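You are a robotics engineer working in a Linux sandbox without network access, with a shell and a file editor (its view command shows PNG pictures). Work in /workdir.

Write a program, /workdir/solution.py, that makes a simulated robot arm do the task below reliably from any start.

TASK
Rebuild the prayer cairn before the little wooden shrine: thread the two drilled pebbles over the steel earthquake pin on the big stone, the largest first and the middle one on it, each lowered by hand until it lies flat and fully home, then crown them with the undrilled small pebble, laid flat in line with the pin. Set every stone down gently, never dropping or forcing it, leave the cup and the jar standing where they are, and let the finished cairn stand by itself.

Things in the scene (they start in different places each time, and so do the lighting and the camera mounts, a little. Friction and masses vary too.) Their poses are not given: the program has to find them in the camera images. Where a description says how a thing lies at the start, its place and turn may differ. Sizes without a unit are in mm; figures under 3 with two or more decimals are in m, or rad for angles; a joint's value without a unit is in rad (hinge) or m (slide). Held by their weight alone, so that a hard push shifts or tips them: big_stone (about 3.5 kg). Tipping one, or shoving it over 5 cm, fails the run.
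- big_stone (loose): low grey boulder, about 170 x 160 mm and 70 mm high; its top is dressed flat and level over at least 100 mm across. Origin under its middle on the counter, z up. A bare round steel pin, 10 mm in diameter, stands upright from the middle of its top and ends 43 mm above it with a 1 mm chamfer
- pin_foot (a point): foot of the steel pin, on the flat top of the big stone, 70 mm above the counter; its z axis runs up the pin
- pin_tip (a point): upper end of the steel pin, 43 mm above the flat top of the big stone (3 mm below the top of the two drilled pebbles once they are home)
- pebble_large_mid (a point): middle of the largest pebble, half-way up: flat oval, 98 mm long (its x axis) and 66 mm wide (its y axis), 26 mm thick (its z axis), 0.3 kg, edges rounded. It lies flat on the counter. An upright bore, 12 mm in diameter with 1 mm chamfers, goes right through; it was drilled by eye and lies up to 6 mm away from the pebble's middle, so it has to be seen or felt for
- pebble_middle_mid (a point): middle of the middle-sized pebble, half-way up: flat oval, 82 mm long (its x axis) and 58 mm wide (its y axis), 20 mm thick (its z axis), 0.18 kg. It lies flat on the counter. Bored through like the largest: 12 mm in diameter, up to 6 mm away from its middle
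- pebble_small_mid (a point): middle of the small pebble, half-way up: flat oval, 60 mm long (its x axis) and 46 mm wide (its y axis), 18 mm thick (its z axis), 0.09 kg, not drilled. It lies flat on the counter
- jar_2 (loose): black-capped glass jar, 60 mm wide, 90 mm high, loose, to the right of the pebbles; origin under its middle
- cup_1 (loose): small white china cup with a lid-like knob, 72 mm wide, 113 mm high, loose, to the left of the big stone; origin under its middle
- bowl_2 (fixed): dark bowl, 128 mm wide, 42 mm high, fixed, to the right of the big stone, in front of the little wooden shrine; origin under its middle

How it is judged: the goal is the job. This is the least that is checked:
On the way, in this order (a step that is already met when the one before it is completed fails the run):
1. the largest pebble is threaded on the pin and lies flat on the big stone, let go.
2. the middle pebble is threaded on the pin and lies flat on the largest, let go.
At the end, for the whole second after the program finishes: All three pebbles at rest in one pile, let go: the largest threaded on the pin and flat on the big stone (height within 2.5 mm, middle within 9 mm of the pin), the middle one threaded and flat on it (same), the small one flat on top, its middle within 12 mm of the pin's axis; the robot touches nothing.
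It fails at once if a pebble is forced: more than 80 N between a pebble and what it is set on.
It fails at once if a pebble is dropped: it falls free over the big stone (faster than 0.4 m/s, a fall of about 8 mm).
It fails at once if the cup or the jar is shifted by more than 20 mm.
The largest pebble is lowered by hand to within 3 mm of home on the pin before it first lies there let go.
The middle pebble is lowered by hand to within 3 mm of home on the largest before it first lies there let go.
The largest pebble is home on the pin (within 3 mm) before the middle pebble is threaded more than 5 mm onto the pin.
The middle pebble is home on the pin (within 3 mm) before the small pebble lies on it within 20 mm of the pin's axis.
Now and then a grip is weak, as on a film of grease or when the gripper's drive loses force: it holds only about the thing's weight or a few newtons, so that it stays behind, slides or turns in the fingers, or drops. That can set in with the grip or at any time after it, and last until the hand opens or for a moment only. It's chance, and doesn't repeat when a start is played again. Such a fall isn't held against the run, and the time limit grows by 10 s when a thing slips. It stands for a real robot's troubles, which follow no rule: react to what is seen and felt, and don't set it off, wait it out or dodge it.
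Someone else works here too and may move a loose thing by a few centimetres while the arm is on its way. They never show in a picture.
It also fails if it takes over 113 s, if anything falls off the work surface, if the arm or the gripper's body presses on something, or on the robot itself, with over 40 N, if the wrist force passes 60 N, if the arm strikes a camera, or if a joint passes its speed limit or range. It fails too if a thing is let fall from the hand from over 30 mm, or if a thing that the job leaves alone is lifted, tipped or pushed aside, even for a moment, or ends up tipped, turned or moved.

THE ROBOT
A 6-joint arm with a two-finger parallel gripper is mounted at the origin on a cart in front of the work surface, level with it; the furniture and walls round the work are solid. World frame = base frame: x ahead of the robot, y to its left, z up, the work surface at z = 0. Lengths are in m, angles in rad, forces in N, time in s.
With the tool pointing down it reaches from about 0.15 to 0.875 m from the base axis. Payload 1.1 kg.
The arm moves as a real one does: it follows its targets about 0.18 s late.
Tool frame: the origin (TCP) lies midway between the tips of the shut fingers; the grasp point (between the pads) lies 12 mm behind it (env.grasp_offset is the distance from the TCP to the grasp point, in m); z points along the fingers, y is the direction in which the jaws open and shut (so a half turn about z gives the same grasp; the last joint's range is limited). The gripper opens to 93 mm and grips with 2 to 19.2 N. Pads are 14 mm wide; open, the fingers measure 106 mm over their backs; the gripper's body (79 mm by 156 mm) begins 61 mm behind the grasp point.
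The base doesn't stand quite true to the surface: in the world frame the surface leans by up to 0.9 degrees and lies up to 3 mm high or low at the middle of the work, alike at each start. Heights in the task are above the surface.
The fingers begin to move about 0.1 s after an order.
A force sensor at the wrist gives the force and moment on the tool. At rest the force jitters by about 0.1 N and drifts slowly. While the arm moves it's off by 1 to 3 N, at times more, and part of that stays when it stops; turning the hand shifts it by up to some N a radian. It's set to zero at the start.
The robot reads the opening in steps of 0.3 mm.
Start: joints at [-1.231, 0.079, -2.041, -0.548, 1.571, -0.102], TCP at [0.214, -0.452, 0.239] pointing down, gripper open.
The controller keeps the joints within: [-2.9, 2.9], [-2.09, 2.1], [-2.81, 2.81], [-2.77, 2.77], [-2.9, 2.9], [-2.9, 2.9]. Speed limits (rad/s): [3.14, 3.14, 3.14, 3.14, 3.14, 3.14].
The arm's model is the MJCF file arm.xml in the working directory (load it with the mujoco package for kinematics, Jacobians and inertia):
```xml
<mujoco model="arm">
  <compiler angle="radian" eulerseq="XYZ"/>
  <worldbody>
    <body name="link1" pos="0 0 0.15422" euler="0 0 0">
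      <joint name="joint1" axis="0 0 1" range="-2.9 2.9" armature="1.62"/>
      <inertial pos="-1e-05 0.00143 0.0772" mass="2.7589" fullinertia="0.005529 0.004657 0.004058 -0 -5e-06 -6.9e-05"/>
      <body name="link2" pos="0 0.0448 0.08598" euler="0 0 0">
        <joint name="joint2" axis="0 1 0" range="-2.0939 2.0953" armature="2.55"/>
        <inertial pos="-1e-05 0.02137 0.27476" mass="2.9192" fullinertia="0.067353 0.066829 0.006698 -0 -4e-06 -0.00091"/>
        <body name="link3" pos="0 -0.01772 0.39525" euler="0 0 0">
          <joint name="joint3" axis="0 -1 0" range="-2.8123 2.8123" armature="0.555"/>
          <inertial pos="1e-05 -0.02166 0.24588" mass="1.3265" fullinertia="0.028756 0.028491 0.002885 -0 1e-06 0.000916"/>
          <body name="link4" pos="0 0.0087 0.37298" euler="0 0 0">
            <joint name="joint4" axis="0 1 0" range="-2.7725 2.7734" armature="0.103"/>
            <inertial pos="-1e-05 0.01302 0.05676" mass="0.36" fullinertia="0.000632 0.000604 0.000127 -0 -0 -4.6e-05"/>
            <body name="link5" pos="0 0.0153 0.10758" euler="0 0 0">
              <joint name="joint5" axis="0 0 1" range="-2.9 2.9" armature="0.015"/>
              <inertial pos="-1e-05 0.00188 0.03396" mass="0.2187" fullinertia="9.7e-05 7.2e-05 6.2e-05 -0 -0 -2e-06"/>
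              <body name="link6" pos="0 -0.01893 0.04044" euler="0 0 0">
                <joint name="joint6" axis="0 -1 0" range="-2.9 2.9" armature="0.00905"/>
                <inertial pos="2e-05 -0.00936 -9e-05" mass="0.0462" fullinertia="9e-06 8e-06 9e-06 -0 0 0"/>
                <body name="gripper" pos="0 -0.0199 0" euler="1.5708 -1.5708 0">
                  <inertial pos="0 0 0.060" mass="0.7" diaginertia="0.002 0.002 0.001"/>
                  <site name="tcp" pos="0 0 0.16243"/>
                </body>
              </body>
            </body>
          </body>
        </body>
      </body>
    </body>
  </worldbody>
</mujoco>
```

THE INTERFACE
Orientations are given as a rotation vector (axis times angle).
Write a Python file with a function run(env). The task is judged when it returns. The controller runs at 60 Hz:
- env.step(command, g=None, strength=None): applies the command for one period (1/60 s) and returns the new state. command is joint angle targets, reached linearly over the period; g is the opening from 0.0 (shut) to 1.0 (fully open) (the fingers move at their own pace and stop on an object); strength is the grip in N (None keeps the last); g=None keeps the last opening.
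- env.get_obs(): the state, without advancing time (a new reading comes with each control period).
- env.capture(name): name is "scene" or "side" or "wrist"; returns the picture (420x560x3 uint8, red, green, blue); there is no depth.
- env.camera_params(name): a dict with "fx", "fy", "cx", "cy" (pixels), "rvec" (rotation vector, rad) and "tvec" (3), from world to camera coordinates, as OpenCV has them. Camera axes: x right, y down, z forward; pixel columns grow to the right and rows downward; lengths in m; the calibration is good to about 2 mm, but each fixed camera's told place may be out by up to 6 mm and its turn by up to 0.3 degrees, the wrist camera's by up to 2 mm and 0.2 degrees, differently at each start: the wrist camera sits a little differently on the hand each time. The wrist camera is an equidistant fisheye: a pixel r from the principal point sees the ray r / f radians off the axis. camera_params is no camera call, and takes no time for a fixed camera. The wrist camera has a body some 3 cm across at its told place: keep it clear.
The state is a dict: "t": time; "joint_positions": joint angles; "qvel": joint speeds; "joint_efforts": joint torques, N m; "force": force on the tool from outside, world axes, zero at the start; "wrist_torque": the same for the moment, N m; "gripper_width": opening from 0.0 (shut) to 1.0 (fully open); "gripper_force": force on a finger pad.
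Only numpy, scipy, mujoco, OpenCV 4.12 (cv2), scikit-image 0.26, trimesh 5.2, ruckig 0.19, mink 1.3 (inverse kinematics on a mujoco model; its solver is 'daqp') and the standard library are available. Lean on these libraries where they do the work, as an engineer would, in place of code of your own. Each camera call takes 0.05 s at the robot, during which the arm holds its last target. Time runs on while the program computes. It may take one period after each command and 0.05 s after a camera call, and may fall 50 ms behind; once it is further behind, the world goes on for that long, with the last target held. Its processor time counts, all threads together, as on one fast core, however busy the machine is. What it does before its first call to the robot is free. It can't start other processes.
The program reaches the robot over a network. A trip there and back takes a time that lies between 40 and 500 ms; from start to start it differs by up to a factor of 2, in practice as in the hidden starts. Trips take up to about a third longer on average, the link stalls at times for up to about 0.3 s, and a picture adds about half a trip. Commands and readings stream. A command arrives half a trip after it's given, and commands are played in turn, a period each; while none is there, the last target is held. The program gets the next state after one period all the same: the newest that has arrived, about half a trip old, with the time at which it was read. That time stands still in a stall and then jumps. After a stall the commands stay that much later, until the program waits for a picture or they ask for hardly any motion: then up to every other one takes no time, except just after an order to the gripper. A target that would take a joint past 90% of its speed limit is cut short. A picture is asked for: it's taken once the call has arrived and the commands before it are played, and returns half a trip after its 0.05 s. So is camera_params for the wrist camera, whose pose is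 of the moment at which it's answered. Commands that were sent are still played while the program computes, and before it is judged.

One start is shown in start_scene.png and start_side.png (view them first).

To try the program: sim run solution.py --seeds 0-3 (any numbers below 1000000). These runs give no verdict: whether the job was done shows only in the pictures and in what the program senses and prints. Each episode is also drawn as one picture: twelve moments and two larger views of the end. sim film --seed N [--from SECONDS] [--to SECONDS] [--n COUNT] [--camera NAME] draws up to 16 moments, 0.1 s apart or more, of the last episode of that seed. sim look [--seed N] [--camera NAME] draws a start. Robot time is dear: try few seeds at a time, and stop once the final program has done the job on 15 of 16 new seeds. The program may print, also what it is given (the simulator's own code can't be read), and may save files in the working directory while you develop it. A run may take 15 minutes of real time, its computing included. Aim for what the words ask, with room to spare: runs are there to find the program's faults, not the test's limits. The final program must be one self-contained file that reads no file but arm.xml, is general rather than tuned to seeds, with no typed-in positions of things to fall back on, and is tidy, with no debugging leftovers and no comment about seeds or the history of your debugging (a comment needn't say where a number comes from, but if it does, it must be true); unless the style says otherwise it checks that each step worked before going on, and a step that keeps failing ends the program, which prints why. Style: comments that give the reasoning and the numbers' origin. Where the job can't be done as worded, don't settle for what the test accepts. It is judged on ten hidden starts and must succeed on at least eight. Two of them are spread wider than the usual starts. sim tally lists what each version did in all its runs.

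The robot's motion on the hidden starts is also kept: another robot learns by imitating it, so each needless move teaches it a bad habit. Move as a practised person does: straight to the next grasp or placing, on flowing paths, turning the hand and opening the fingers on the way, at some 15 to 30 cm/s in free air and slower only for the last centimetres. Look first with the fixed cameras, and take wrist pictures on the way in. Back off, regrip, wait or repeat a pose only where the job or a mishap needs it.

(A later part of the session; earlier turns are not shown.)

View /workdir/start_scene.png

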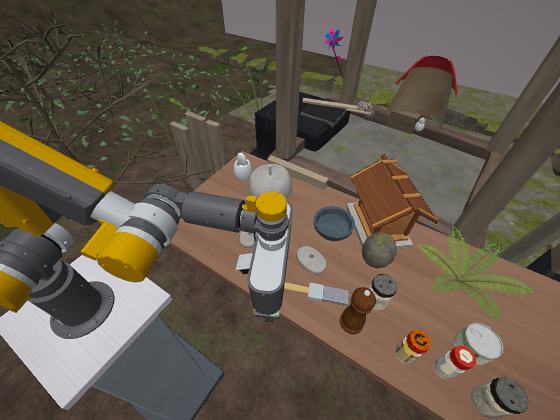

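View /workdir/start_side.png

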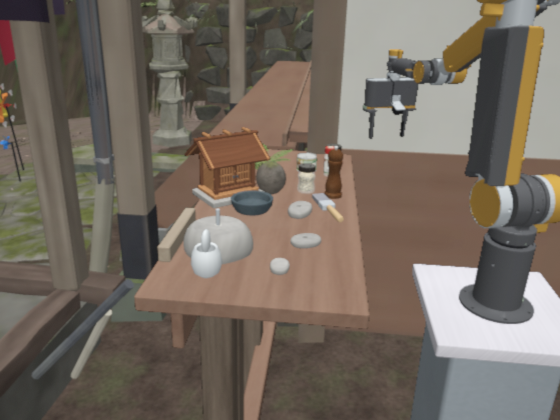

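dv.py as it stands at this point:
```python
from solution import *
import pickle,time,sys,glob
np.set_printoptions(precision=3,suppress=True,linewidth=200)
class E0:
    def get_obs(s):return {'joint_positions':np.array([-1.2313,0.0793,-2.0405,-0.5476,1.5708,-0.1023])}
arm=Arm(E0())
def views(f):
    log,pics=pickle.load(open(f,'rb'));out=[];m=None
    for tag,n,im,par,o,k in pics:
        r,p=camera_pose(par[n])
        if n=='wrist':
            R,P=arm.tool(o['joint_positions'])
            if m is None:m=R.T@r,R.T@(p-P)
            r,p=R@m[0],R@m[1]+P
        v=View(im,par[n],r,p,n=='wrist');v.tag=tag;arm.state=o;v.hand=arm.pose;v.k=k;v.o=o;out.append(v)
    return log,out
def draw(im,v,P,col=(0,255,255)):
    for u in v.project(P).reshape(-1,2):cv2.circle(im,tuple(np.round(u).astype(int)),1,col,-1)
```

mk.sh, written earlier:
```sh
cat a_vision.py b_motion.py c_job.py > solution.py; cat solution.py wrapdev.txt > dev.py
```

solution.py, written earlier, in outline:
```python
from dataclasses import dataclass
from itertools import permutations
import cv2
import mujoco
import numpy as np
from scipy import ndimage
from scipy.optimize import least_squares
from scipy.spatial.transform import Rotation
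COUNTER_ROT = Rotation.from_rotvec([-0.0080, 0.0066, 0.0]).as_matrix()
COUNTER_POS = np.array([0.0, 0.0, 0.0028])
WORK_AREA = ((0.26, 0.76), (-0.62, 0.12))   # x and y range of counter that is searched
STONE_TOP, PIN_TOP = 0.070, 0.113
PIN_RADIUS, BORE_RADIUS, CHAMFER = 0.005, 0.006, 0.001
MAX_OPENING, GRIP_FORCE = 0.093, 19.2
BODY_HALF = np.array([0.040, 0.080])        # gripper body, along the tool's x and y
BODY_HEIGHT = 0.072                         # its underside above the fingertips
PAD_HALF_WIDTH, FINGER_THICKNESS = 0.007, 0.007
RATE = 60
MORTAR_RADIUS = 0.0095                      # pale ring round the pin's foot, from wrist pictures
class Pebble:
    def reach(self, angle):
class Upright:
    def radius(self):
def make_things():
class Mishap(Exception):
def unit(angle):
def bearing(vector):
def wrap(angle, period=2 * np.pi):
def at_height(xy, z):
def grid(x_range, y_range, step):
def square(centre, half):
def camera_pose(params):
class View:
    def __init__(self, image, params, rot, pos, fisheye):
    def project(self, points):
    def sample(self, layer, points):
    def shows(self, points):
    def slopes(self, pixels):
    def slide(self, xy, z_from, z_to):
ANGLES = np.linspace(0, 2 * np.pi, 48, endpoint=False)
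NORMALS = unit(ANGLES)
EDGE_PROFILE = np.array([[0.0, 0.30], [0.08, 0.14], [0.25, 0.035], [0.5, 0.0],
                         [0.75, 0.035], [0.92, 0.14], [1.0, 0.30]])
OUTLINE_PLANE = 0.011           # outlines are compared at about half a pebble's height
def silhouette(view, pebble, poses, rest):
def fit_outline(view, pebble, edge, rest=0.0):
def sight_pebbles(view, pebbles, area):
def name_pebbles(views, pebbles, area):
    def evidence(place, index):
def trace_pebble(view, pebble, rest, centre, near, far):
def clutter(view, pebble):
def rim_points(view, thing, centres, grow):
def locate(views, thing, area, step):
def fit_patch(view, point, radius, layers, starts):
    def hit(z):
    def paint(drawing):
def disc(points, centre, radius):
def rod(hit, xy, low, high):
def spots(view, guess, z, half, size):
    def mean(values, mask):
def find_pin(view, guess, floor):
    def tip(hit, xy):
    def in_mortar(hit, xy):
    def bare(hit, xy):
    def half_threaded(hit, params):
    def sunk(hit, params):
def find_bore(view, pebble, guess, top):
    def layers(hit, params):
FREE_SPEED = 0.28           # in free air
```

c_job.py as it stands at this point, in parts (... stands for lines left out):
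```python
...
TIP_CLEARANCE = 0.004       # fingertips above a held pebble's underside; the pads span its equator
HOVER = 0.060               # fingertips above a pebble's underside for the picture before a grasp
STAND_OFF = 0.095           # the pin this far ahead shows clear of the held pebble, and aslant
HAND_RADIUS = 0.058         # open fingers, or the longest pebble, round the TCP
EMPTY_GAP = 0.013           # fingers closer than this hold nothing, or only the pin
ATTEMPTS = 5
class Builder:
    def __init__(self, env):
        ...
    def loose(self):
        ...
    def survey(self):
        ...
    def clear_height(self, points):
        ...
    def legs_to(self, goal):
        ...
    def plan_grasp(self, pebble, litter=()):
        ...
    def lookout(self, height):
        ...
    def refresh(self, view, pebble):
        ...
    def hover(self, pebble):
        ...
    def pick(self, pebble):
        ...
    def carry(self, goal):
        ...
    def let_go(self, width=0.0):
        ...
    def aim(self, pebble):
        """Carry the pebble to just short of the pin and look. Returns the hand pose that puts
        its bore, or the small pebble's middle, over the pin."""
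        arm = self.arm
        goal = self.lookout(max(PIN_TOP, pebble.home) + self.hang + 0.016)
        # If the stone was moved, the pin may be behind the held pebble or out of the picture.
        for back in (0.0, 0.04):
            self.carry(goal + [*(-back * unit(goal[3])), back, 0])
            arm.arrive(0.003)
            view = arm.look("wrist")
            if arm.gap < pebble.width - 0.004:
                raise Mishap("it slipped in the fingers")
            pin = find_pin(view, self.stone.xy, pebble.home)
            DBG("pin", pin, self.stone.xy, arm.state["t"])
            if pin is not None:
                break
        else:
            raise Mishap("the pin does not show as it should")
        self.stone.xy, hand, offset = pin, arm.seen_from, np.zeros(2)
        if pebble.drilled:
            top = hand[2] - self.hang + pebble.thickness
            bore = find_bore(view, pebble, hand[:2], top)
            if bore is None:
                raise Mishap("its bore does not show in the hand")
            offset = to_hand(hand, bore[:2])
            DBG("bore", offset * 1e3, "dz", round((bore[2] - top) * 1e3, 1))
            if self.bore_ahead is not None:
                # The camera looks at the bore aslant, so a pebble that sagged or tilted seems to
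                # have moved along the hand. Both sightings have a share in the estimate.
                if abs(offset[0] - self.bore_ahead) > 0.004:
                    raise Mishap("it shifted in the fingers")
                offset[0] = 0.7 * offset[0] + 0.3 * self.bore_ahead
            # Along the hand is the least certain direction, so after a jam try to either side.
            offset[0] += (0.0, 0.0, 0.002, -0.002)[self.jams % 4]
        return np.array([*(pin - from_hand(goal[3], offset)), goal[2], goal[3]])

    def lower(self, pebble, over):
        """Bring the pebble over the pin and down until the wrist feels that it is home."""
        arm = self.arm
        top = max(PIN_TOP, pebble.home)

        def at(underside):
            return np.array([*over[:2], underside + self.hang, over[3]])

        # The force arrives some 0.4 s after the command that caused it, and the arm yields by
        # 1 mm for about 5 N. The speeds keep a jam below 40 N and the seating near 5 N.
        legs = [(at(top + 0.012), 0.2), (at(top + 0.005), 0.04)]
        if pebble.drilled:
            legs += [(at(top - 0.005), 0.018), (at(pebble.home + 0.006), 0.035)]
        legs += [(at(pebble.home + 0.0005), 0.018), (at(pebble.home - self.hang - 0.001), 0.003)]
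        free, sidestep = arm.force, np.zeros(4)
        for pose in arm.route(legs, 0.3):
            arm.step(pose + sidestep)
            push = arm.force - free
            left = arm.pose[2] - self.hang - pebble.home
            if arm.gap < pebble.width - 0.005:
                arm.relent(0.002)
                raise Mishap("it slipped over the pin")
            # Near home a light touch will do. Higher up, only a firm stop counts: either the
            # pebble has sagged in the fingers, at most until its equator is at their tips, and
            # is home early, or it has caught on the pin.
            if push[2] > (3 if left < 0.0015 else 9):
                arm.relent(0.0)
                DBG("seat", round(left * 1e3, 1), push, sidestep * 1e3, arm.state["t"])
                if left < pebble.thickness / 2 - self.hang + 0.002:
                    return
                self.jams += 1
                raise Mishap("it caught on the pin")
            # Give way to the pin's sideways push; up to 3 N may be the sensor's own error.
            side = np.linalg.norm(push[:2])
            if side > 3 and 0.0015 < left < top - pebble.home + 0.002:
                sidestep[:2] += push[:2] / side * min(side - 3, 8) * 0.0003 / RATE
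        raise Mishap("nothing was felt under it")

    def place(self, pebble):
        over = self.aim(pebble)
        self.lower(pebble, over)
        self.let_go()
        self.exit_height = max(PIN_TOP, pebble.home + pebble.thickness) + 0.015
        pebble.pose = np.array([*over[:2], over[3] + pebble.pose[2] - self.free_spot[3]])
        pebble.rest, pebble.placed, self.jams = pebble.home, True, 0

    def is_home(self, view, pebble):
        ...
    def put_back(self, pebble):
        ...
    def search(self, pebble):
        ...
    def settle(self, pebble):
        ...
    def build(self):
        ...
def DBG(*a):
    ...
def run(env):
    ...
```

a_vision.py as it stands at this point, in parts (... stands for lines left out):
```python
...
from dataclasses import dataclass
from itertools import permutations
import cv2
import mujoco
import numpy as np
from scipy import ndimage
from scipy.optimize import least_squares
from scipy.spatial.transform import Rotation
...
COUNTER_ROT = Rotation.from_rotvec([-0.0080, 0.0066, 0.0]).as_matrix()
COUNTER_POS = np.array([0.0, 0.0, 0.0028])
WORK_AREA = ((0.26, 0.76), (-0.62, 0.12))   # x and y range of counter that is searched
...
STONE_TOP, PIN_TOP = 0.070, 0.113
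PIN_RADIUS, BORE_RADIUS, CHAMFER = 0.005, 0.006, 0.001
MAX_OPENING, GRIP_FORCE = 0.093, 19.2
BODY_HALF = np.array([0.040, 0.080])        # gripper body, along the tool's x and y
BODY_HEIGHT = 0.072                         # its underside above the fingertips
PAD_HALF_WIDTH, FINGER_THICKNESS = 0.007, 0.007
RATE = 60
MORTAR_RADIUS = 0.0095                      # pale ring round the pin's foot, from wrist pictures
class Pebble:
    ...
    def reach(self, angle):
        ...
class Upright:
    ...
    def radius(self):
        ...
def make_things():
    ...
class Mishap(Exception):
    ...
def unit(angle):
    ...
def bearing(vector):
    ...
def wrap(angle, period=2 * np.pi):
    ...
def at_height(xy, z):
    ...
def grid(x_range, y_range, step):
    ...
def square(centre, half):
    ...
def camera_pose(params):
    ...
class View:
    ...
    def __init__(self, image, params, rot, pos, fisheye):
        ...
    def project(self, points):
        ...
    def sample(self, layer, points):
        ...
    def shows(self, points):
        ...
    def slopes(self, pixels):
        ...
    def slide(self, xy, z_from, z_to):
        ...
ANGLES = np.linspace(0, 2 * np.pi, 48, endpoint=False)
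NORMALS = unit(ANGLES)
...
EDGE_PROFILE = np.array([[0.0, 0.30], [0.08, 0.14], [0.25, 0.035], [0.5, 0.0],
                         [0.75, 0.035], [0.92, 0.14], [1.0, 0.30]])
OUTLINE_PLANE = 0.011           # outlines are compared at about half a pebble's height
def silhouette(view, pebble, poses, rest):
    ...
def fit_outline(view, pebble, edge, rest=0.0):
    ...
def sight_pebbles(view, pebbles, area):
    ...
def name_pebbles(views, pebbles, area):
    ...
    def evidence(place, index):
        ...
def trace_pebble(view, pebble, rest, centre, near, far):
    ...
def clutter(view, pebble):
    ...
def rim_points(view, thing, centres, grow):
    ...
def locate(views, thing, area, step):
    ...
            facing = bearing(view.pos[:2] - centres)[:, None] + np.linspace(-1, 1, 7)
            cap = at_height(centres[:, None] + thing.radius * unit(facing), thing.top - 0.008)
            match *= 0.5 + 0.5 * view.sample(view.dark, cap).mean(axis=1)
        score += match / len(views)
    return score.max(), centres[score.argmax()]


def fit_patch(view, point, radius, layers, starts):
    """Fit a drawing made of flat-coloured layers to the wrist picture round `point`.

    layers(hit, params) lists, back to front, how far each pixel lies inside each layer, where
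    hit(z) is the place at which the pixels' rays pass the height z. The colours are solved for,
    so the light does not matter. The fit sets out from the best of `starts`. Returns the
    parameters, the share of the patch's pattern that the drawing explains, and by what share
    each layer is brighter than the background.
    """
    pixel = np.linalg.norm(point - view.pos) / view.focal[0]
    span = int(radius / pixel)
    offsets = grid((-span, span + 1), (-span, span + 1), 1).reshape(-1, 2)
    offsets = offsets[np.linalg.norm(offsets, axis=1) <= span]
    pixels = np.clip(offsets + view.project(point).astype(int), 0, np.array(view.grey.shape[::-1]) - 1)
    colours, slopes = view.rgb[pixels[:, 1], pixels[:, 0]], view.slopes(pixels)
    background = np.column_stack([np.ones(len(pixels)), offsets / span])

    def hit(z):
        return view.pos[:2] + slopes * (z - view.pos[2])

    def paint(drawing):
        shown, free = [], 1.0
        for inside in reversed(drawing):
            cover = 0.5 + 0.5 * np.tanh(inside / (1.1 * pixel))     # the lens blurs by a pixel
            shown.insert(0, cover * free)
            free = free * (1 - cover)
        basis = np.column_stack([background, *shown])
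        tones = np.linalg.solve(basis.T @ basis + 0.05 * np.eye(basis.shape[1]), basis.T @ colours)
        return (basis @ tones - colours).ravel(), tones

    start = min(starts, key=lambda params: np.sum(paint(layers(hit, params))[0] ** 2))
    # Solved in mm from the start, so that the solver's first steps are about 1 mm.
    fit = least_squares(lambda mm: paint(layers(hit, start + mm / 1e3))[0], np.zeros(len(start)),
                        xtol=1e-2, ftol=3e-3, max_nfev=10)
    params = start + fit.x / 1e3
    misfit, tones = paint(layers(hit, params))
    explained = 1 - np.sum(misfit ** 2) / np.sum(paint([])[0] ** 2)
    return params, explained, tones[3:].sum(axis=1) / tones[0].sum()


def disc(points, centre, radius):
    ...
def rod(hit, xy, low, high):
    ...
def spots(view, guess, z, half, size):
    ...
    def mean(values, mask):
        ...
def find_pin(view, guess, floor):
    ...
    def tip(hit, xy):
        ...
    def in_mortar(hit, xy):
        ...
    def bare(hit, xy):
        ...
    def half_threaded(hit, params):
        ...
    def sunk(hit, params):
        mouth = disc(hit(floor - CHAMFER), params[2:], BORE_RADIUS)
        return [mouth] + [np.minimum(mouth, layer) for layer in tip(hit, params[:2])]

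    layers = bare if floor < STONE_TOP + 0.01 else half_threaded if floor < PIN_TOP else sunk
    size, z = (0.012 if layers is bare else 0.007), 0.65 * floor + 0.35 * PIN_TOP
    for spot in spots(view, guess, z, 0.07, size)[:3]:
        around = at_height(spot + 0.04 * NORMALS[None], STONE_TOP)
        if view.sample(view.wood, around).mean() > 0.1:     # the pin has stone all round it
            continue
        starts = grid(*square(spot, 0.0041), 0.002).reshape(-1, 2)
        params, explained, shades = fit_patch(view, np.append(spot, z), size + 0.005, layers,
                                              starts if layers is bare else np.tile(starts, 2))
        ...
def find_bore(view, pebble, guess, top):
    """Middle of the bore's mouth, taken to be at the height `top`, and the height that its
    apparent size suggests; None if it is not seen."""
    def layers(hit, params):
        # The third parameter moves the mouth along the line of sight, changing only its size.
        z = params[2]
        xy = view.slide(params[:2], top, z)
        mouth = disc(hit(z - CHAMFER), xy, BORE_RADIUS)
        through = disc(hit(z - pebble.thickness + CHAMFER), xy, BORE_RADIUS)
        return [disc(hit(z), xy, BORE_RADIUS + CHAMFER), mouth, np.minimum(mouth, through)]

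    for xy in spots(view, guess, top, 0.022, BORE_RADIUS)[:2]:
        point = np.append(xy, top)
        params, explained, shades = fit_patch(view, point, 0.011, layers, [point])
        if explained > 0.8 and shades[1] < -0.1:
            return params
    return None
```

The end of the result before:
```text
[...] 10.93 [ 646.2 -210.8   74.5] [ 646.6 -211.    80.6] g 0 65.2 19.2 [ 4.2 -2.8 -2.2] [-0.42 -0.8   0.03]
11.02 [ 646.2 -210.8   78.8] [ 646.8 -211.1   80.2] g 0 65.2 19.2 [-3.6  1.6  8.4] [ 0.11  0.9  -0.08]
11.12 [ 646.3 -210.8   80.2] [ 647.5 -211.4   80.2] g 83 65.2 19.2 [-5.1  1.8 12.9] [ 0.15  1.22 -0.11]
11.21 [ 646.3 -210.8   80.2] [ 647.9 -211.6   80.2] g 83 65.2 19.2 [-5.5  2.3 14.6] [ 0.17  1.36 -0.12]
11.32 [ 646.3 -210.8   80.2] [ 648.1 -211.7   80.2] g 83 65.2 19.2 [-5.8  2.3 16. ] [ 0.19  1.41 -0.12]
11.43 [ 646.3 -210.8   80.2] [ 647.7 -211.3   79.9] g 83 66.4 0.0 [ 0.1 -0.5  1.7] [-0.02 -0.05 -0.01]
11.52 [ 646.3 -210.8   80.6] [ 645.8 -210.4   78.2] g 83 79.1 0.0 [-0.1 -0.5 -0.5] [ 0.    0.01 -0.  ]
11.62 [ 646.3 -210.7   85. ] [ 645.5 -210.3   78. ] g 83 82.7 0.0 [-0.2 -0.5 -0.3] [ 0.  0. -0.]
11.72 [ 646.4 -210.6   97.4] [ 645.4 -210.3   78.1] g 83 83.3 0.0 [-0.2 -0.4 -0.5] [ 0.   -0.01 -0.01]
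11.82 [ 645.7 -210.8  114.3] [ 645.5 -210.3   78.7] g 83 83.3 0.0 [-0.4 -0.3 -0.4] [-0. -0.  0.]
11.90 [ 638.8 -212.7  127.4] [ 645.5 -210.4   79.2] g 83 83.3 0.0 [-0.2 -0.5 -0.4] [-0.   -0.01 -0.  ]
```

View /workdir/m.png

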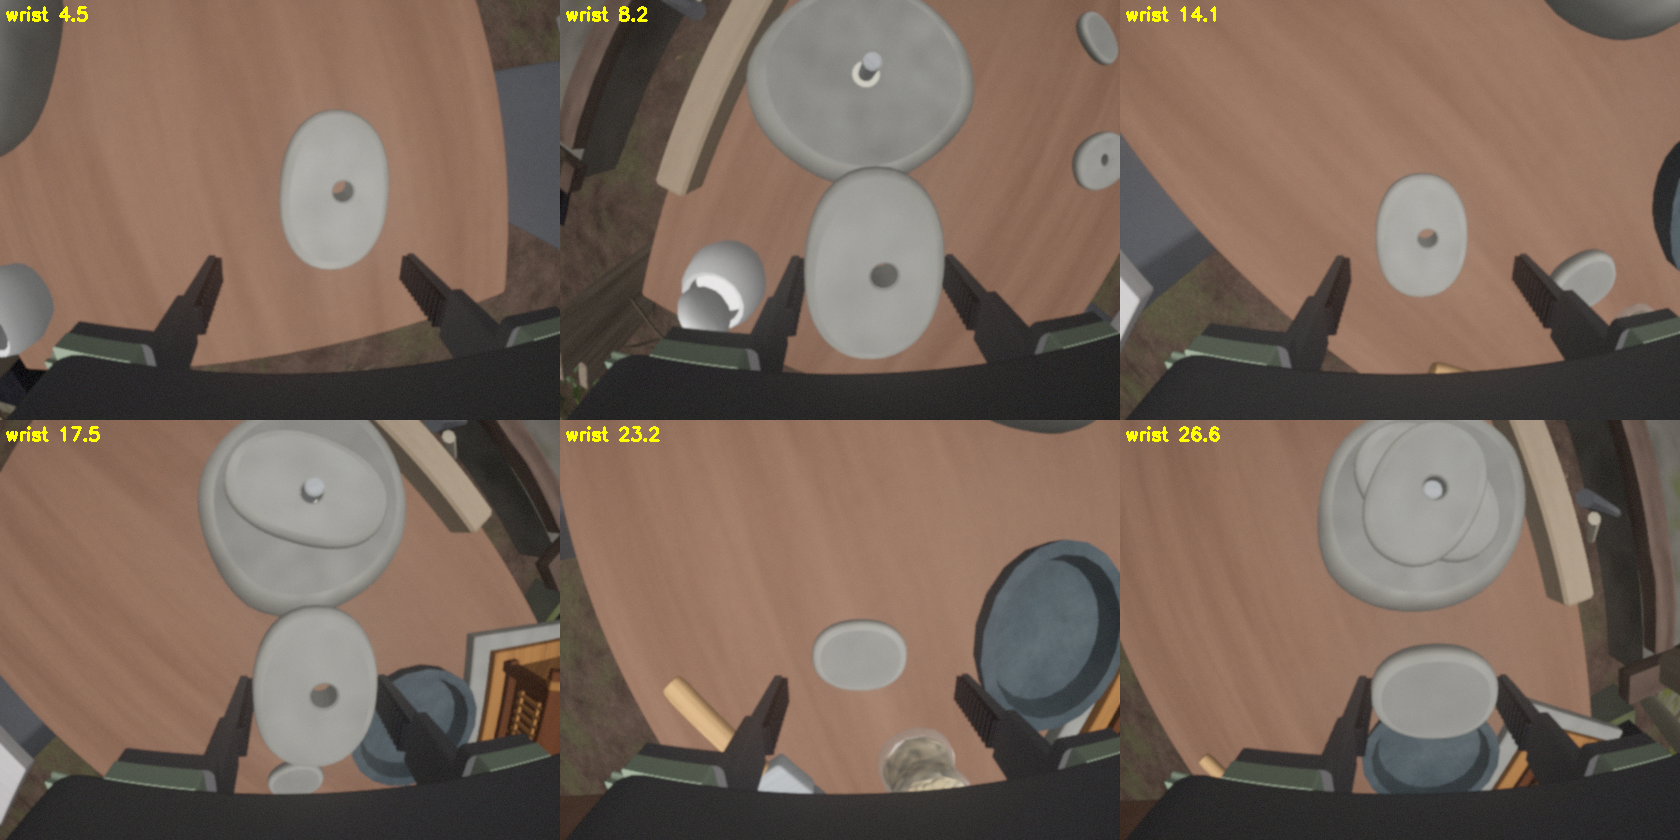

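```bash
cd /workdir; python - <<'E'
s=open('c_job.py').read()
s=s.replace('''                # The camera looks at the bore aslant, so a pebble that sagged or tilted seems to
                # have moved along the hand. Both sightings have a share in the estimate.
                if abs(offset[0] - self.bore_ahead) > 0.004:
                    raise Mishap("it shifted in the fingers")
                offset[0] = 0.7 * offset[0] + 0.3 * self.bore_ahead
''','''                # Closing the fingers moves the bore by up to about 1 mm along the hand. More than
                # that is parallax: the camera looks at it aslant, so each 2 mm that the pebble
                # has sagged look like 1 mm ahead.
                drift = offset[0] - self.bore_ahead
                if not -0.003 < drift < 0.004:
                    raise Mishap("it shifted in the fingers")
                offset[0] = self.bore_ahead + np.clip(0.7 * drift, -0.001, 0.001)
                sag = 2 * max(drift - 0.001, 0)
''').replace("self.stone.xy, hand, offset = pin, arm.seen_from, np.zeros(2)","self.stone.xy, hand, offset, sag = pin, arm.seen_from, np.zeros(2), 0.0")
s=s.replace("offset)), goal[2], goal[3]])","offset)), goal[2], goal[3]]), sag").replace("def lower(self, pebble, over):","def lower(self, pebble, over, sag):")
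s=s.replace("over = self.aim(pebble)\n        self.lower(pebble, over)","over, sag = self.aim(pebble)\n        self.lower(pebble, over, sag)")
s=s.replace("its bore, or the small pebble's middle, over the pin.","its bore, or the small pebble's middle, over the pin, and how far it may have sagged.")
s=s.replace("legs = [(at(top + 0.012), 0.2), (at(top + 0.005), 0.04)]","legs = [(at(top + 0.012 + sag / 2), 0.2), (at(top + 0.005 + sag), 0.04)]").replace("(at(pebble.home + 0.006), 0.035)","(at(pebble.home + 0.006 + sag), 0.035)")
open('c_job.py','w').write(s)
E
cat > inj.txt <<'E'


class HOOK:
    """drops each pebble once, at a chosen distance from the pin / height"""
    def __init__(s, env):
        import random
        s.e = env; s.n = 0; s.done = set(); s.rng = random.SystemRandom(); s.plan = {}
        for k in ("get_obs", "capture", "camera_params"): setattr(s, k, getattr(env, k))
        o = Builder.__init__
        def init(b, e): o(b, e); s.b = b
        Builder.__init__ = init
    def step(s, q, g=None, st=None):
        b = s.b; a = b.arm
        if b.loose and g == 0 and a.gap > .04 and a.pose[2] > .03:
            p = b.loose[0]
            if p.name not in s.done:
                if p.name not in s.plan: s.plan[p.name] = s.rng.choice(PLAN[b.pebbles.index(p)])
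                d, z = s.plan[p.name]
                if np.linalg.norm(a.target[:2] - b.stone.xy) < d and a.target[2] < z:
                    s.done.add(p.name); s.n = 18; s.g = (a.gap + .006) / .093; print("  INJECT", p.name, d, z, a.state["t"])
        if s.n > 0: s.n -= 1; g = s.g
        return s.e.step(q, g, st)
E
cat > mki.sh <<'E'
sh mk.sh; (cat dev.py inj.txt; echo "PLAN = $1") > devi.py
E
sh mki.sh "[[(.0965,1)],[(.0965,1)],[(.0965,1)]]"; sim run devi.py --seeds 20,21 | grep -v "grasp\|held\|bore"
sh mki.sh "[[(.01,.105)],[(.01,.115)],[(.01,.135)]]"; sim run devi.py --seeds 22 | grep -v "grasp\|held\|bore"
sh mki.sh "[[(.02,1)],[(.02,1)],[(.04,1)]]"; sim run devi.py --seeds 23 | grep -v "grasp\|held\|bore"
```

```text
seed 20: ran (35.88 s, 0.54 s of it while the program computed)
  peaks (forces smoothed over 0.04 s; joint_speed as a share of its limit): {'wrist_N': 7.32, 'joint_speed': 0.43}; upsets: ['pebble_large was moved 26 mm at 2.1 s']
  printed:
        large pebble [ 0.3647 -0.3218  2.8274]
        seen 0.76 [ 0.3349 -0.2937  2.8274] 3.55
      INJECT large pebble 0.0965 1 6.375
    7.7 s, large pebble: it slipped in the fingers
        search {'large pebble': (np.float64(0.9163862899444233), array([ 0.3212, -0.2122,  1.9111])), 'middle pebble': (np.float64(0.9523290403218939), array([ 0.4554, -0.398 ,  2.4871])), 'small pebble': (np.float64(0.9166671345041996), array([ 0.5244, -0.1072,  2.9583]))}
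        seen 0.74 [ 0.3149 -0.2013  1.885 ] 12.1
        pin [ 0.631  -0.2012] [ 0.644 -0.2  ] 15.8833
        seat -0.1 [-0.9761  0.5142  3.2667] [0. 0. 0. 0.] 19.35
        middle pebble [ 0.4554 -0.398   2.4871]
        seen 0.94 [ 0.4569 -0.3977  2.4871] 22.1333
      INJECT middle pebble 0.0965 1 24.525
    25.8 s, middle pebble: it slipped in the fingers
        home? 0.92 [ 0.6297 -0.1993  0.    ] [ 0.6307 -0.2013]
        small pebble [ 0.5244 -0.1072  2.9583]
        refresh cup 0.78 0.81 [-0.006  0.006]
        seen 0.95 [ 0.5154 -0.0978  2.9583] 28.975
    31.5 s, small pebble: it slipped out of the fingers
        home? 0.58 [ 0.6367 -0.1983  0.3927] [ 0.6307 -0.2013]
        home? 0.57 [ 0.6367 -0.1983  0.3927] [ 0.6307 -0.2013]
    The cairn stands.
    saved d/r_3cb4.pk
seed 21: ran (41.06 s, 0.61 s of it while the program computed)
  peaks (forces smoothed over 0.04 s; joint_speed as a share of its limit): {'wrist_N': 9.61, 'joint_speed': 0.45}
  printed:
        large pebble [ 0.4484 -0.2726  2.4086]
        seen 0.87 [ 0.4502 -0.278   2.4347] 3.6917
      INJECT large pebble 0.0965 1 5.9833
    6.8 s, large pebble: it slipped in the fingers
        search {'large pebble': (np.float64(0.9026505431375268), array([ 0.4959, -0.1544,  2.4086])), 'middle pebble': (np.float64(0.7175346406844879), array([ 0.4081, -0.1022,  1.5184])), 'small pebble': (np.float64(0.9263595892403869), array([0.5549, 0.0138, 2.1729]))}
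        seen 0.87 [ 0.4959 -0.1548  2.4086] 10.1667
        pin [ 0.6442 -0.1892] [ 0.644 -0.188] 13.1833
        seat -0.0 [-1.6745  1.3201  3.2027] [0. 0. 0. 0.] 16.5667
        middle pebble [ 0.4081 -0.1022  1.5184]
        seen 0.91 [ 0.4091 -0.1034  1.4923] 19.2583
      INJECT middle pebble 0.0965 1 21.625
    22.5 s, middle pebble: it slipped in the fingers
        search {'middle pebble': (np.float64(0.9357917130471517), array([ 0.5103, -0.0146,  2.8536]))}
        seen 0.95 [ 0.5097 -0.0158  2.8274] 25.625
        pin [ 0.6445 -0.1891] [ 0.6442 -0.1892] 28.825
        seat -0.0 [-2.5816  1.5178  3.4197] [0. 0. 0. 0.] 31.55
        small pebble [0.5628 0.0541 1.9373]
        seen 0.74 [0.5622 0.0534 1.9635] 34.1833
      INJECT small pebble 0.0965 1 36.6417
    37.4 s, small pebble: it slipped in the fingers
        home? 0.69 [ 0.6465 -0.1841  3.0107] [ 0.6445 -0.1891]
        home? 0.73 [ 0.6465 -0.1851  2.7489] [ 0.6445 -0.1891]
    The cairn stands.
    saved d/r_8e24.pk
seed 20 drawn, picture: /workdir/pics/film_25_20.png
seed 21 drawn, picture: /workdir/pics/film_25_21.png
2 run
seed 22: ran (42.64 s, 0.45 s of it while the program computed)
  peaks (forces smoothed over 0.04 s; joint_speed as a share of its limit): {'wrist_N': 35.45, 'joint_speed': 0.63}
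  printed:
        large pebble [ 0.4731 -0.3214  1.6232]
        seen 0.94 [ 0.4751 -0.3205  1.597 ] 3.5333
        pin [ 0.6325 -0.2232] [ 0.632 -0.224] 7.25
      INJECT large pebble 0.01 0.105 8.8667
    9.6 s, large pebble: it slipped over the pin
        home? 0.89 [ 0.627  -0.2188  0.1309] [ 0.631  -0.2218]
        middle pebble [ 0.497  -0.0142  2.1468]
        seen 0.97 [ 0.5036 -0.0132  2.1206] 13.775
        pin [ 0.6314 -0.2211] [ 0.631  -0.2218] 17.025
      INJECT middle pebble 0.01 0.115 18.2667
        seat 7.8 [-4.5955  1.932  12.594 ] [0. 0. 0. 0.] 19.1333
    19.1 s, middle pebble: it caught on the pin
        seen 0.96 [ 0.5113 -0.0144  2.1468] 25.6083
        pin [ 0.6316 -0.2214] [ 0.6314 -0.2211] 28.7917
        seat -0.0 [-0.6583  0.2989  3.2655] [0. 0. 0. 0.] 31.6833
        small pebble [ 0.3768 -0.2359  0.9425]
        seen 0.95 [ 0.3736 -0.2382  0.9163] 34.6
        pin [ 0.6309 -0.2223] [ 0.6316 -0.2214] 37.9333
      INJECT small pebble 0.01 0.135 38.5
        seat 4.0 [-2.1783  0.7359  9.0066] [0. 0. 0. 0.] 39.4667
        home? 0.92 [ 0.6239 -0.2263  0.6545] [ 0.6309 -0.2223]
    The cairn stands.
    saved d/r_7fe3.pk
seed 22 drawn, picture: /workdir/pics/film_26_22.png
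1 run
seed 23: ran (40.37 s, 0.66 s of it while the program computed)
  peaks (forces smoothed over 0.04 s; joint_speed as a share of its limit): {'wrist_N': 5.97, 'joint_speed': 0.59}; upsets: ['pebble_large was moved 27 mm at 2.0 s']
  printed:
        large pebble [ 0.437  -0.3007  2.2515]
        seen 1.0 [ 0.4544 -0.2832  2.2253] 3.3
        pin [ 0.6414 -0.1859] [ 0.632 -0.188] 6.525
      INJECT large pebble 0.02 1 7.0583
    8.0 s, large pebble: it slipped over the pin
        search {'large pebble': (np.float64(0.7975725924135437), array([ 0.47  , -0.2598,  0.8116])), 'middle pebble': (np.float64(0.8403845229432947), array([0.5146, 0.0088, 1.5708])), 'small pebble': (np.float64(0.8107878261491394), array([ 0.3654, -0.2187,  1.309 ]))}
        seen 0.81 [ 0.4716 -0.2615  0.8378] 11.8583
        pin [ 0.6419 -0.1858] [ 0.6414 -0.1859] 15.0583
        seen 0.85 [ 0.4714 -0.2613  0.8378] 19.9
        pin [ 0.6419 -0.1858] [ 0.6419 -0.1858] 22.9083
        seen 0.85 [ 0.4709 -0.2612  0.8378] 27.5833
        pin [ 0.6418 -0.1858] [ 0.6419 -0.1858] 30.575
        seen 0.83 [ 0.4707 -0.2607  0.8116] 35.375
        pin [ 0.6419 -0.1858] [ 0.6418 -0.1858] 38.525
    Stopped: the large pebble could not be placed in 5 attempts
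    saved d/r_6ee8.pk
seed 23 drawn, picture: /workdir/pics/film_27_23.png
1 run
```

```bash
cd /workdir; cat > show2.py <<'E'
import sys,pickle,cv2,numpy as np
L=[]
for a in sys.argv[1:]:
    f,ix=a.split(':');pics=[p for p in pickle.load(open(f'd/r_{f}.pk','rb'))[1]]
    for t in ix.split(','):
        p=min([p for p in pics if p[1]=='wrist'],key=lambda p:abs(p[4]['t']-float(t)));im=p[2][...,::-1].copy();cv2.putText(im,f+' '+p[0],(5,20),0,.6,(0,255,255),2);L.append(im)
while len(L)%3:L.append(L[0]*0)
cv2.imwrite('m.png',np.vstack([np.hstack(L[i:i+3]) for i in range(0,len(L),3)]))
E
python show2.py 3cb4:25.8,27.3,29,33.5 8e24:38.6,41 6ee8:11.8,15,6.5
```

View /workdir/m.png

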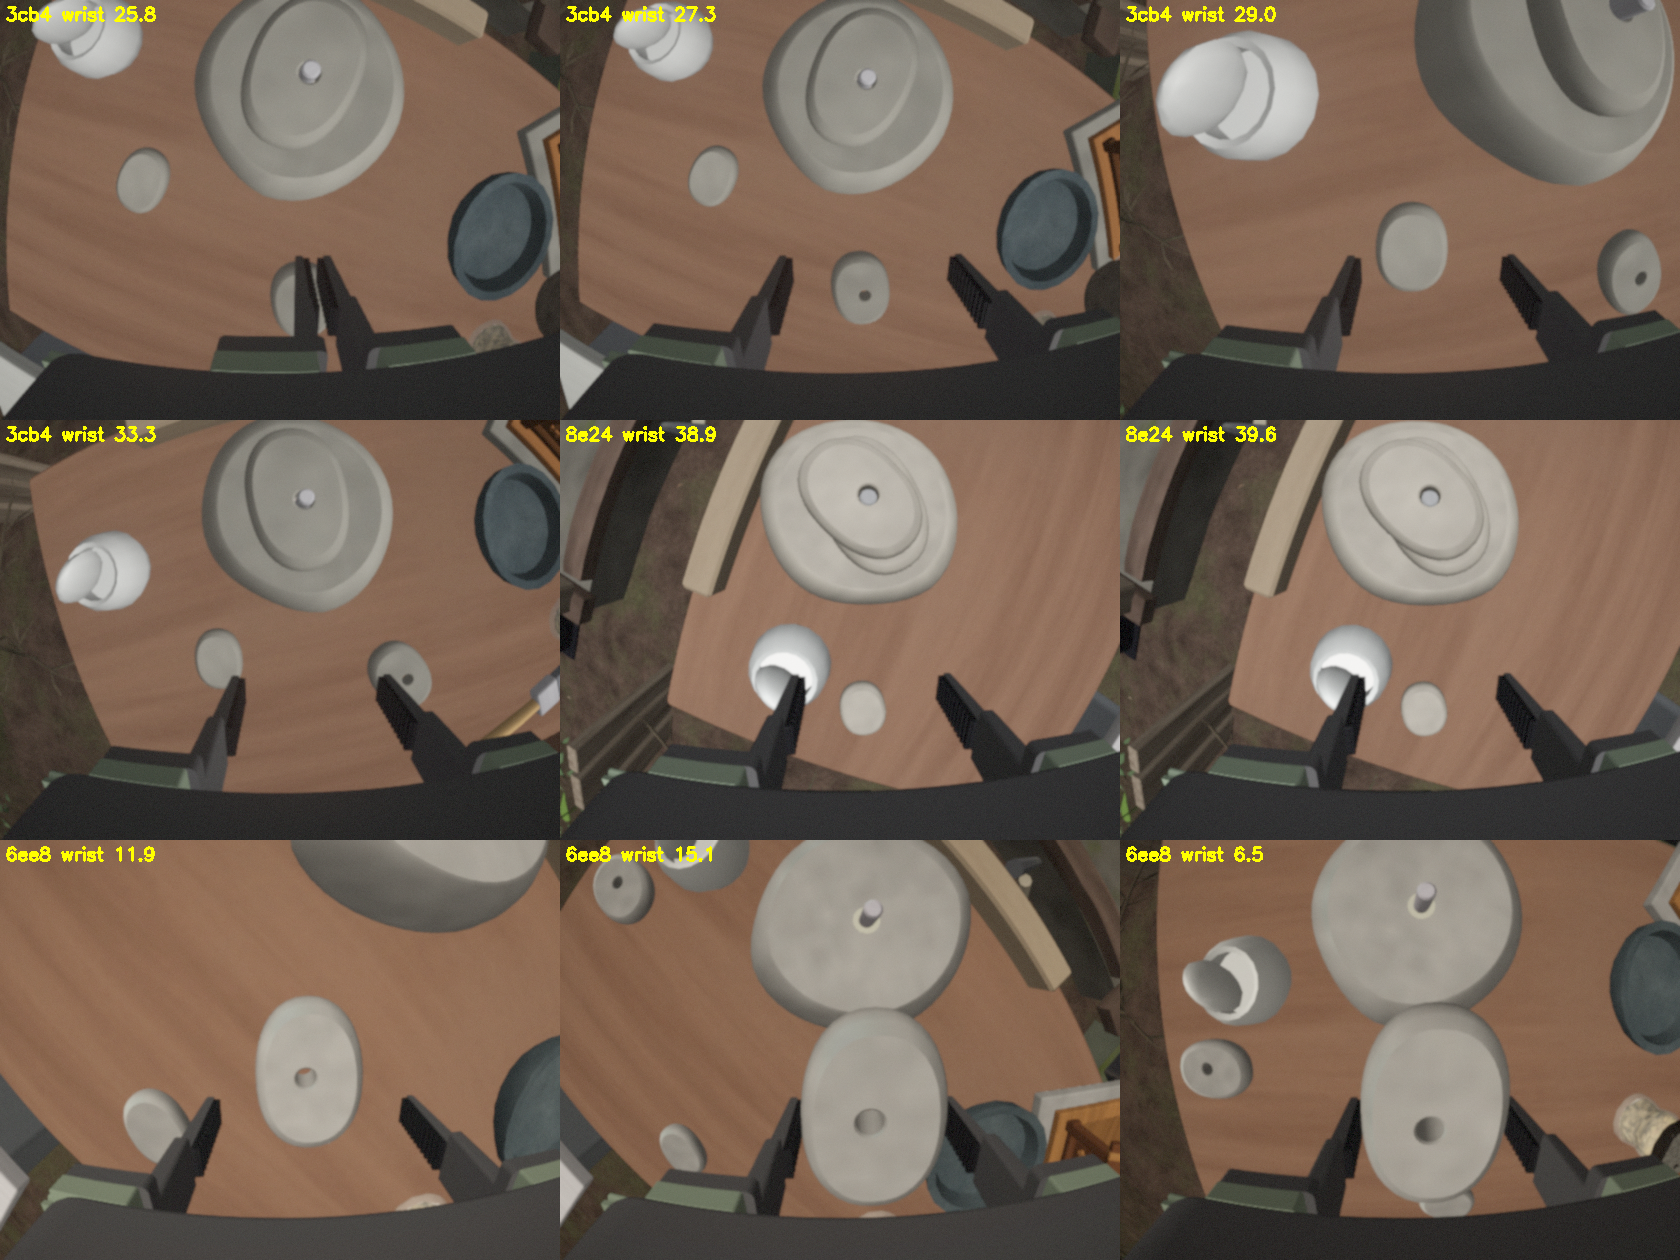

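```bash
cd /workdir; python - <<'E'
s=open('a_vision.py').read()
s=s.replace("def fit_patch(view, point, radius, layers, starts):","def fit_patch(view, point, radius, layers, starts, curved):")
s=s.replace('''    so the light does not matter. The fit sets out from the best of `starts`. Returns the
    parameters, the share of the patch's pattern that the drawing explains, and by what share
    each layer is brighter than the background.''','''    so the light does not matter, and the layer numbered `curved` may shade from side to side.
    The fit sets out from the best of `starts`. Returns the parameters, the share of the patch's
    pattern that the drawing explains, and by what share each layer is brighter than the ground.''')
s=s.replace('''        basis = np.column_stack([background, *shown])
''','''        basis = np.column_stack([background, *shown])
        if shown:
            wall = shown[curved][:, None]
            middle = (wall * offsets).sum(axis=0) / (wall.sum() + 1e-9)
            basis = np.hstack([basis, wall * (offsets - middle) / span])
''').replace("tones[3:].sum(axis=1)","tones[3:-2].sum(axis=1)")
s=s.replace("starts if layers is bare else np.tile(starts, 2))","starts if layers is bare else np.tile(starts, 2),\n                                              0 if layers is sunk else -3)")
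s=s.replace('''        point = np.append(xy, top)
        params, explained, shades = fit_patch(view, point, 0.011, layers, [point])
''','''        starts = at_height(grid(*square(xy, 0.0021), 0.002).reshape(-1, 2), top)
        params, explained, shades = fit_patch(view, np.append(xy, top), 0.011, layers, starts, 1)
''')
open('a_vision.py','w').write(s)
E
sh mk.sh
cat > t3.py <<'E'
from dv import *
import solution as S
fp=S.fit_patch;rec=[]
def spy(*a):
    o=fp(*a);rec.append(o);return o
S.fit_patch=spy
peb=make_things()[0]
runs={'99bd':(.636,-.158),'4512':(.634,-.161),'2783':(.647,-.196),'315e':(.646,-.216),'163c':(.626,-.197),'2c2a':(.632,-.155),'3cb4':(.631,-.201),'8e24':(.644,-.189),'7fe3':(.631,-.222),'6ee8':(.642,-.186)}
for f,g in runs.items():
    log,vs=views(f'd/r_{f}.pk');g=np.array(g)
    for v in vs[3:]:
        if not v.fisheye or v.hand[2]<.125:continue
        gap=v.o['gripper_width']*93;held=v.o['gripper_force']>5;s=f'{f} {v.tag:11} {gap:3.0f}{"H" if held else " "}'
        for fl in(.07,.096,.116):
            rec.clear();r=find_pin(v,g,fl);b=rec[-1] if r is not None else max(rec,key=lambda o:o[1],default=None)
            s+=' | '+('Y' if r is not None else '-')+(f' {b[1]:.2f} {b[2][0]:5.2f} {b[2][-3]:5.2f}' if b else ' '*17)
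        s+=' | tr '+' '.join('%.2f'%trace_pebble(v,p,p.home,g,0,.009)[0] for p in peb)
        if held and gap>50:
            p=peb[0] if gap>64 else peb[1];rec.clear();r=find_bore(v,p,v.hand[:2],v.hand[2]-.0044+p.thickness)
            if rec:s+=f' | bore {"Y" if r is not None else "-"} {rec[0][1]:.2f} {rec[0][2][1]:.2f} {(to_hand(v.hand,rec[0][0][:2])*1e3).round(1)}'
        print(s)
E
OMP_NUM_THREADS=1 python t3.py
```

```text
99bd wrist 7.5    65H | Y 0.95  0.18 -0.36 | - 0.81  0.70 -0.05 | - 0.80  0.18  0.18 | tr 0.33 0.34 0.34 | bore Y 0.99 -0.41 [ 4.4 -1.1]
99bd wrist 16.8   57H | - 0.67 -0.02 -0.26 | Y 0.95 -0.34 -0.25 | - 0.80 -0.23 -0.23 | tr 0.94 0.94 0.60 | bore Y 0.99 -0.48 [ 2.1 -1.2]
99bd wrist 18.1   57H | - 0.78  0.00 -0.25 | Y 0.97 -0.34 -0.33 | - 0.86 -0.07 -0.07 | tr 0.88 0.87 0.48 | bore Y 0.99 -0.47 [ 2.1 -1.2]
99bd wrist 26.4   44H | - 0.39  0.00  0.02 | - 0.58  0.00 -0.35 | Y 0.96 -0.40 -0.40 | tr 0.84 0.88 0.69
99bd wrist 30.3   63  | - 0.25 -0.17 -0.13 | - 0.63 -0.13 -0.19 | - 0.37 -0.09 -0.09 | tr 0.85 0.82 0.87
4512 wrist 8.2    65H | Y 0.93  0.29 -0.37 | - 0.77  0.84  0.18 | - 0.77  0.36  0.36 | tr 0.39 0.37 0.42 | bore Y 1.00 -0.53 [-2.2  4.6]
4512 wrist 19.1   58H | - 0.67 -0.17  0.20 | Y 0.96 -0.42 -0.32 | - 0.91 -0.31 -0.31 | tr 0.94 0.95 0.69 | bore Y 0.99 -0.56 [-2.8  4.2]
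4512 wrist 28.2   44H | - 0.52  0.74  0.08 | - 0.59  0.09 -0.43 | Y 0.97 -0.50 -0.50 | tr 0.95 0.92 0.70
4512 wrist 32.1   63  | - 0.40 -0.21 -0.12 | -                  | -                  | tr 0.81 0.86 0.91
2783 wrist 7.1    65H | Y 0.91  0.29 -0.34 | - 0.80  0.89  0.18 | - 0.81  0.36  0.36 | tr 0.41 0.40 0.42 | bore Y 0.99 -0.45 [ 4.6 -2.1]
2783 wrist 17.1   62H | - 0.60 -0.01 -0.17 | Y 0.96 -0.35 -0.36 | - 0.87 -0.28 -0.28 | tr 0.83 0.75 0.49 | bore Y 0.99 -0.43 [-1.3  4.9]
2783 wrist 25.9   44H | - 0.38  0.05  0.04 | - 0.63 -0.05 -0.33 | Y 0.95 -0.35 -0.35 | tr 0.61 0.79 0.58
2783 wrist 29.7   63  | - 0.35 -0.07 -0.02 | -                  | -                  | tr 0.77 0.86 0.88
315e wrist 8.2    65H | Y 0.91  0.39 -0.25 | - 0.69  0.95  0.30 | - 0.71  0.48  0.48 | tr 0.30 0.34 0.33 | bore Y 0.99 -0.40 [ 5.5 -2.4]
315e wrist 17.5   57H | - 0.79 -0.03 -0.34 | Y 0.96 -0.39 -0.31 | - 0.92 -0.32 -0.32 | tr 0.97 0.84 0.61 | bore Y 0.99 -0.38 [ 2.4 -3.3]
315e wrist 26.6   59H | - 0.36 -0.06 -0.14 | - 0.73 -0.51 -0.25 | Y 0.97 -0.43 -0.43 | tr 0.81 0.89 0.54 | bore - 0.31 0.07 [22.9  4. ]
315e wrist 30.4   77  | - 0.20 -0.02 -0.12 | - 0.65 -0.36 -0.15 | - 0.44 -0.23 -0.23 | tr 0.67 0.75 0.78
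163c wrist 7.3    65H | Y 0.90  0.35 -0.24 | - 0.61  0.03 -0.17 | - 0.57  0.42  0.42 | tr 0.37 0.38 0.28 | bore Y 0.96 -0.33 [ 4.4 -2.5]
163c wrist 16.8   57H | - 0.77 -0.06  0.32 | Y 0.94 -0.55 -0.08 | - 0.87 -0.08 -0.08 | tr 0.89 0.86 0.61 | bore Y 0.99 -0.46 [-1.9  3.6]
163c wrist 26.2   44H | - 0.50 -0.20  0.19 | - 0.90 -0.48 -0.42 | Y 0.96 -0.59 -0.59 | tr 0.76 0.79 0.68
163c wrist 30.1   63  | -                  | -                  | -                  | tr 0.65 0.73 0.86
2c2a wrist 8.1    84  | Y 0.91  0.29 -0.26 | - 0.58  1.11 -0.35 | - 0.60  0.35  0.35 | tr 0.29 0.31 0.18
2c2a wrist 13.3   65H | Y 0.92  0.31 -0.31 | - 0.65  0.39  0.06 | - 0.61  0.35  0.35 | tr 0.31 0.31 0.31 | bore Y 1.00 -0.57 [ 3.8 -1.6]
2c2a wrist 23.4   57H | - 0.71 -0.01 -0.34 | Y 0.97 -0.39 -0.35 | - 0.80 -0.30 -0.30 | tr 0.95 0.96 0.71 | bore Y 0.99 -0.56 [ 2.2 -1.6]
2c2a wrist 32.1   44H | - 0.39 -0.12  0.12 | - 0.58  0.02 -0.46 | Y 0.97 -0.50 -0.50 | tr 0.84 0.94 0.71
2c2a wrist 35.7   63  | -                  | - 0.37  0.17 -0.02 | - 0.30 -0.08 -0.08 | tr 0.83 0.80 0.85
3cb4 wrist 7.7     1  | Y 0.91  0.28 -0.23 | - 0.61 -0.10 -0.17 | - 0.51  0.34  0.34 | tr 0.29 0.32 0.29
3cb4 wrist 9.2    84  | Y 0.92  0.28 -0.22 | - 0.65  0.04 -0.09 | - 0.51  0.35  0.35 | tr 0.29 0.31 0.25
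3cb4 wrist 15.9   72H | Y 0.93  0.29 -0.26 | - 0.60 -0.14 -0.19 | - 0.55  0.34  0.34 | tr 0.33 0.36 0.31 | bore Y 0.97 -0.46 [-0.8 -4.5]
3cb4 wrist 25.8    1  | - 0.72 -0.09  0.25 | Y 0.92 -0.45 -0.16 | - 0.87 -0.19 -0.19 | tr 0.84 0.90 0.57
3cb4 wrist 27.3   76  | - 0.71 -0.07  0.24 | Y 0.92 -0.43 -0.13 | Y 0.89 -0.18 -0.18 | tr 0.86 0.90 0.57
3cb4 wrist 33.3   64  | - 0.70 -0.10  0.25 | Y 0.94 -0.34 -0.23 | Y 0.93 -0.22 -0.22 | tr 0.83 0.88 0.58
3cb4 wrist 34.4   64  | - 0.70 -0.10  0.25 | Y 0.94 -0.34 -0.23 | Y 0.93 -0.22 -0.22 | tr 0.84 0.89 0.57
8e24 wrist 6.8    15  | Y 0.96  0.11 -0.49 | - 0.78 -0.29 -0.39 | - 0.81  0.08  0.08 | tr 0.30 0.39 0.37
8e24 wrist 8.5    84  | Y 0.97  0.12 -0.46 | - 0.81 -0.34 -0.41 | - 0.97 -0.39 -0.39 | tr 0.23 0.27 0.22
8e24 wrist 13.2   65H | Y 0.96  0.12 -0.50 | - 0.79 -0.36 -0.48 | - 0.82  0.10  0.10 | tr 0.33 0.38 0.36 | bore Y 0.99 -0.47 [3.6 3.7]
8e24 wrist 22.5    5  | - 0.66 -0.07 -0.16 | Y 0.96 -0.55 -0.03 | Y 0.92 -0.36 -0.36 | tr 0.87 0.82 0.53
8e24 wrist 23.9   76  | - 0.67 -0.03 -0.26 | Y 0.97 -0.45 -0.33 | Y 0.92 -0.32 -0.32 | tr 0.84 0.78 0.50
8e24 wrist 28.8   57H | - 0.68 -0.07 -0.16 | Y 0.98 -0.45 -0.43 | Y 0.95 -0.37 -0.37 | tr 0.85 0.79 0.51 | bore Y 0.99 -0.54 [-2.2 -2.5]
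8e24 wrist 37.4   10  | - 0.42 -0.01 -0.12 | - 0.93 -0.57 -0.23 | Y 0.98 -0.54 -0.54 | tr 0.90 0.86 0.71
8e24 wrist 38.9   64  | - 0.60 -0.01 -0.19 | - 0.95 -0.56 -0.22 | Y 0.98 -0.51 -0.51 | tr 0.89 0.87 0.69
8e24 wrist 39.6   64  | - 0.61 -0.00 -0.18 | - 0.96 -0.55 -0.23 | Y 0.98 -0.50 -0.50 | tr 0.89 0.88 0.74
7fe3 wrist 7.2    65H | Y 0.92  0.21 -0.30 | - 0.69 -0.19 -0.25 | - 0.56  0.23  0.23 | tr 0.33 0.37 0.32 | bore Y 1.00 -0.55 [ 3.3 -2.4]
7fe3 wrist 11.9   84  | - 0.80 -0.02 -0.34 | Y 0.97 -0.39 -0.31 | - 0.87 -0.30 -0.30 | tr 0.88 0.89 0.60
7fe3 wrist 17.0   57H | - 0.85 -0.05 -0.43 | Y 0.97 -0.43 -0.38 | - 0.92 -0.36 -0.36 | tr 0.91 0.93 0.52 | bore Y 0.99 -0.52 [-2.3  3.5]
7fe3 wrist 28.8   57H | - 0.84 -0.05 -0.43 | Y 0.97 -0.43 -0.37 | - 0.72 -0.03 -0.03 | tr 0.91 0.93 0.52 | bore Y 0.99 -0.52 [-2.5  3.5]
7fe3 wrist 37.9   44H | - 0.50 -0.05  0.23 | - 0.73  0.02 -0.37 | Y 0.97 -0.36 -0.36 | tr 0.76 0.76 0.55
7fe3 wrist 41.2   62  | - 0.31  0.12  0.20 | - 0.37  0.03 -0.04 | - 0.36 -0.07 -0.07 | tr 0.59 0.70 0.92
6ee8 wrist 6.5    65H | Y 0.94  0.13 -0.29 | - 0.71  0.43  0.07 | - 0.71  0.16  0.16 | tr 0.44 0.43 0.48 | bore Y 0.98 -0.39 [-1.3  3.8]
6ee8 wrist 10.2   84  | Y 0.92  0.13 -0.23 | - 0.70  0.02 -0.15 | - 0.57  0.13  0.13 | tr 0.33 0.34 0.33
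6ee8 wrist 15.1   65H | Y 0.93  0.13 -0.36 | - 0.74  0.46 -0.03 | - 0.73  0.14  0.14 | tr 0.33 0.34 0.34 | bore Y 0.84 -0.19 [2.9 4.1]
6ee8 wrist 22.9   65H | Y 0.94  0.13 -0.36 | - 0.73  0.45 -0.03 | - 0.72  0.14  0.14 | tr 0.33 0.33 0.35 | bore Y 0.83 -0.19 [2.5 4. ]
6ee8 wrist 30.6   65H | Y 0.94  0.13 -0.36 | - 0.73  0.43 -0.00 | - 0.73  0.14  0.14 | tr 0.34 0.34 0.36 | bore Y 0.84 -0.19 [2.8 4. ]
6ee8 wrist 38.5   66H | Y 0.93  0.13 -0.36 | - 0.73  0.45 -0.03 | - 0.73  0.14  0.14 | tr 0.32 0.34 0.33 | bore Y 0.85 -0.20 [2.4 4.1]
```

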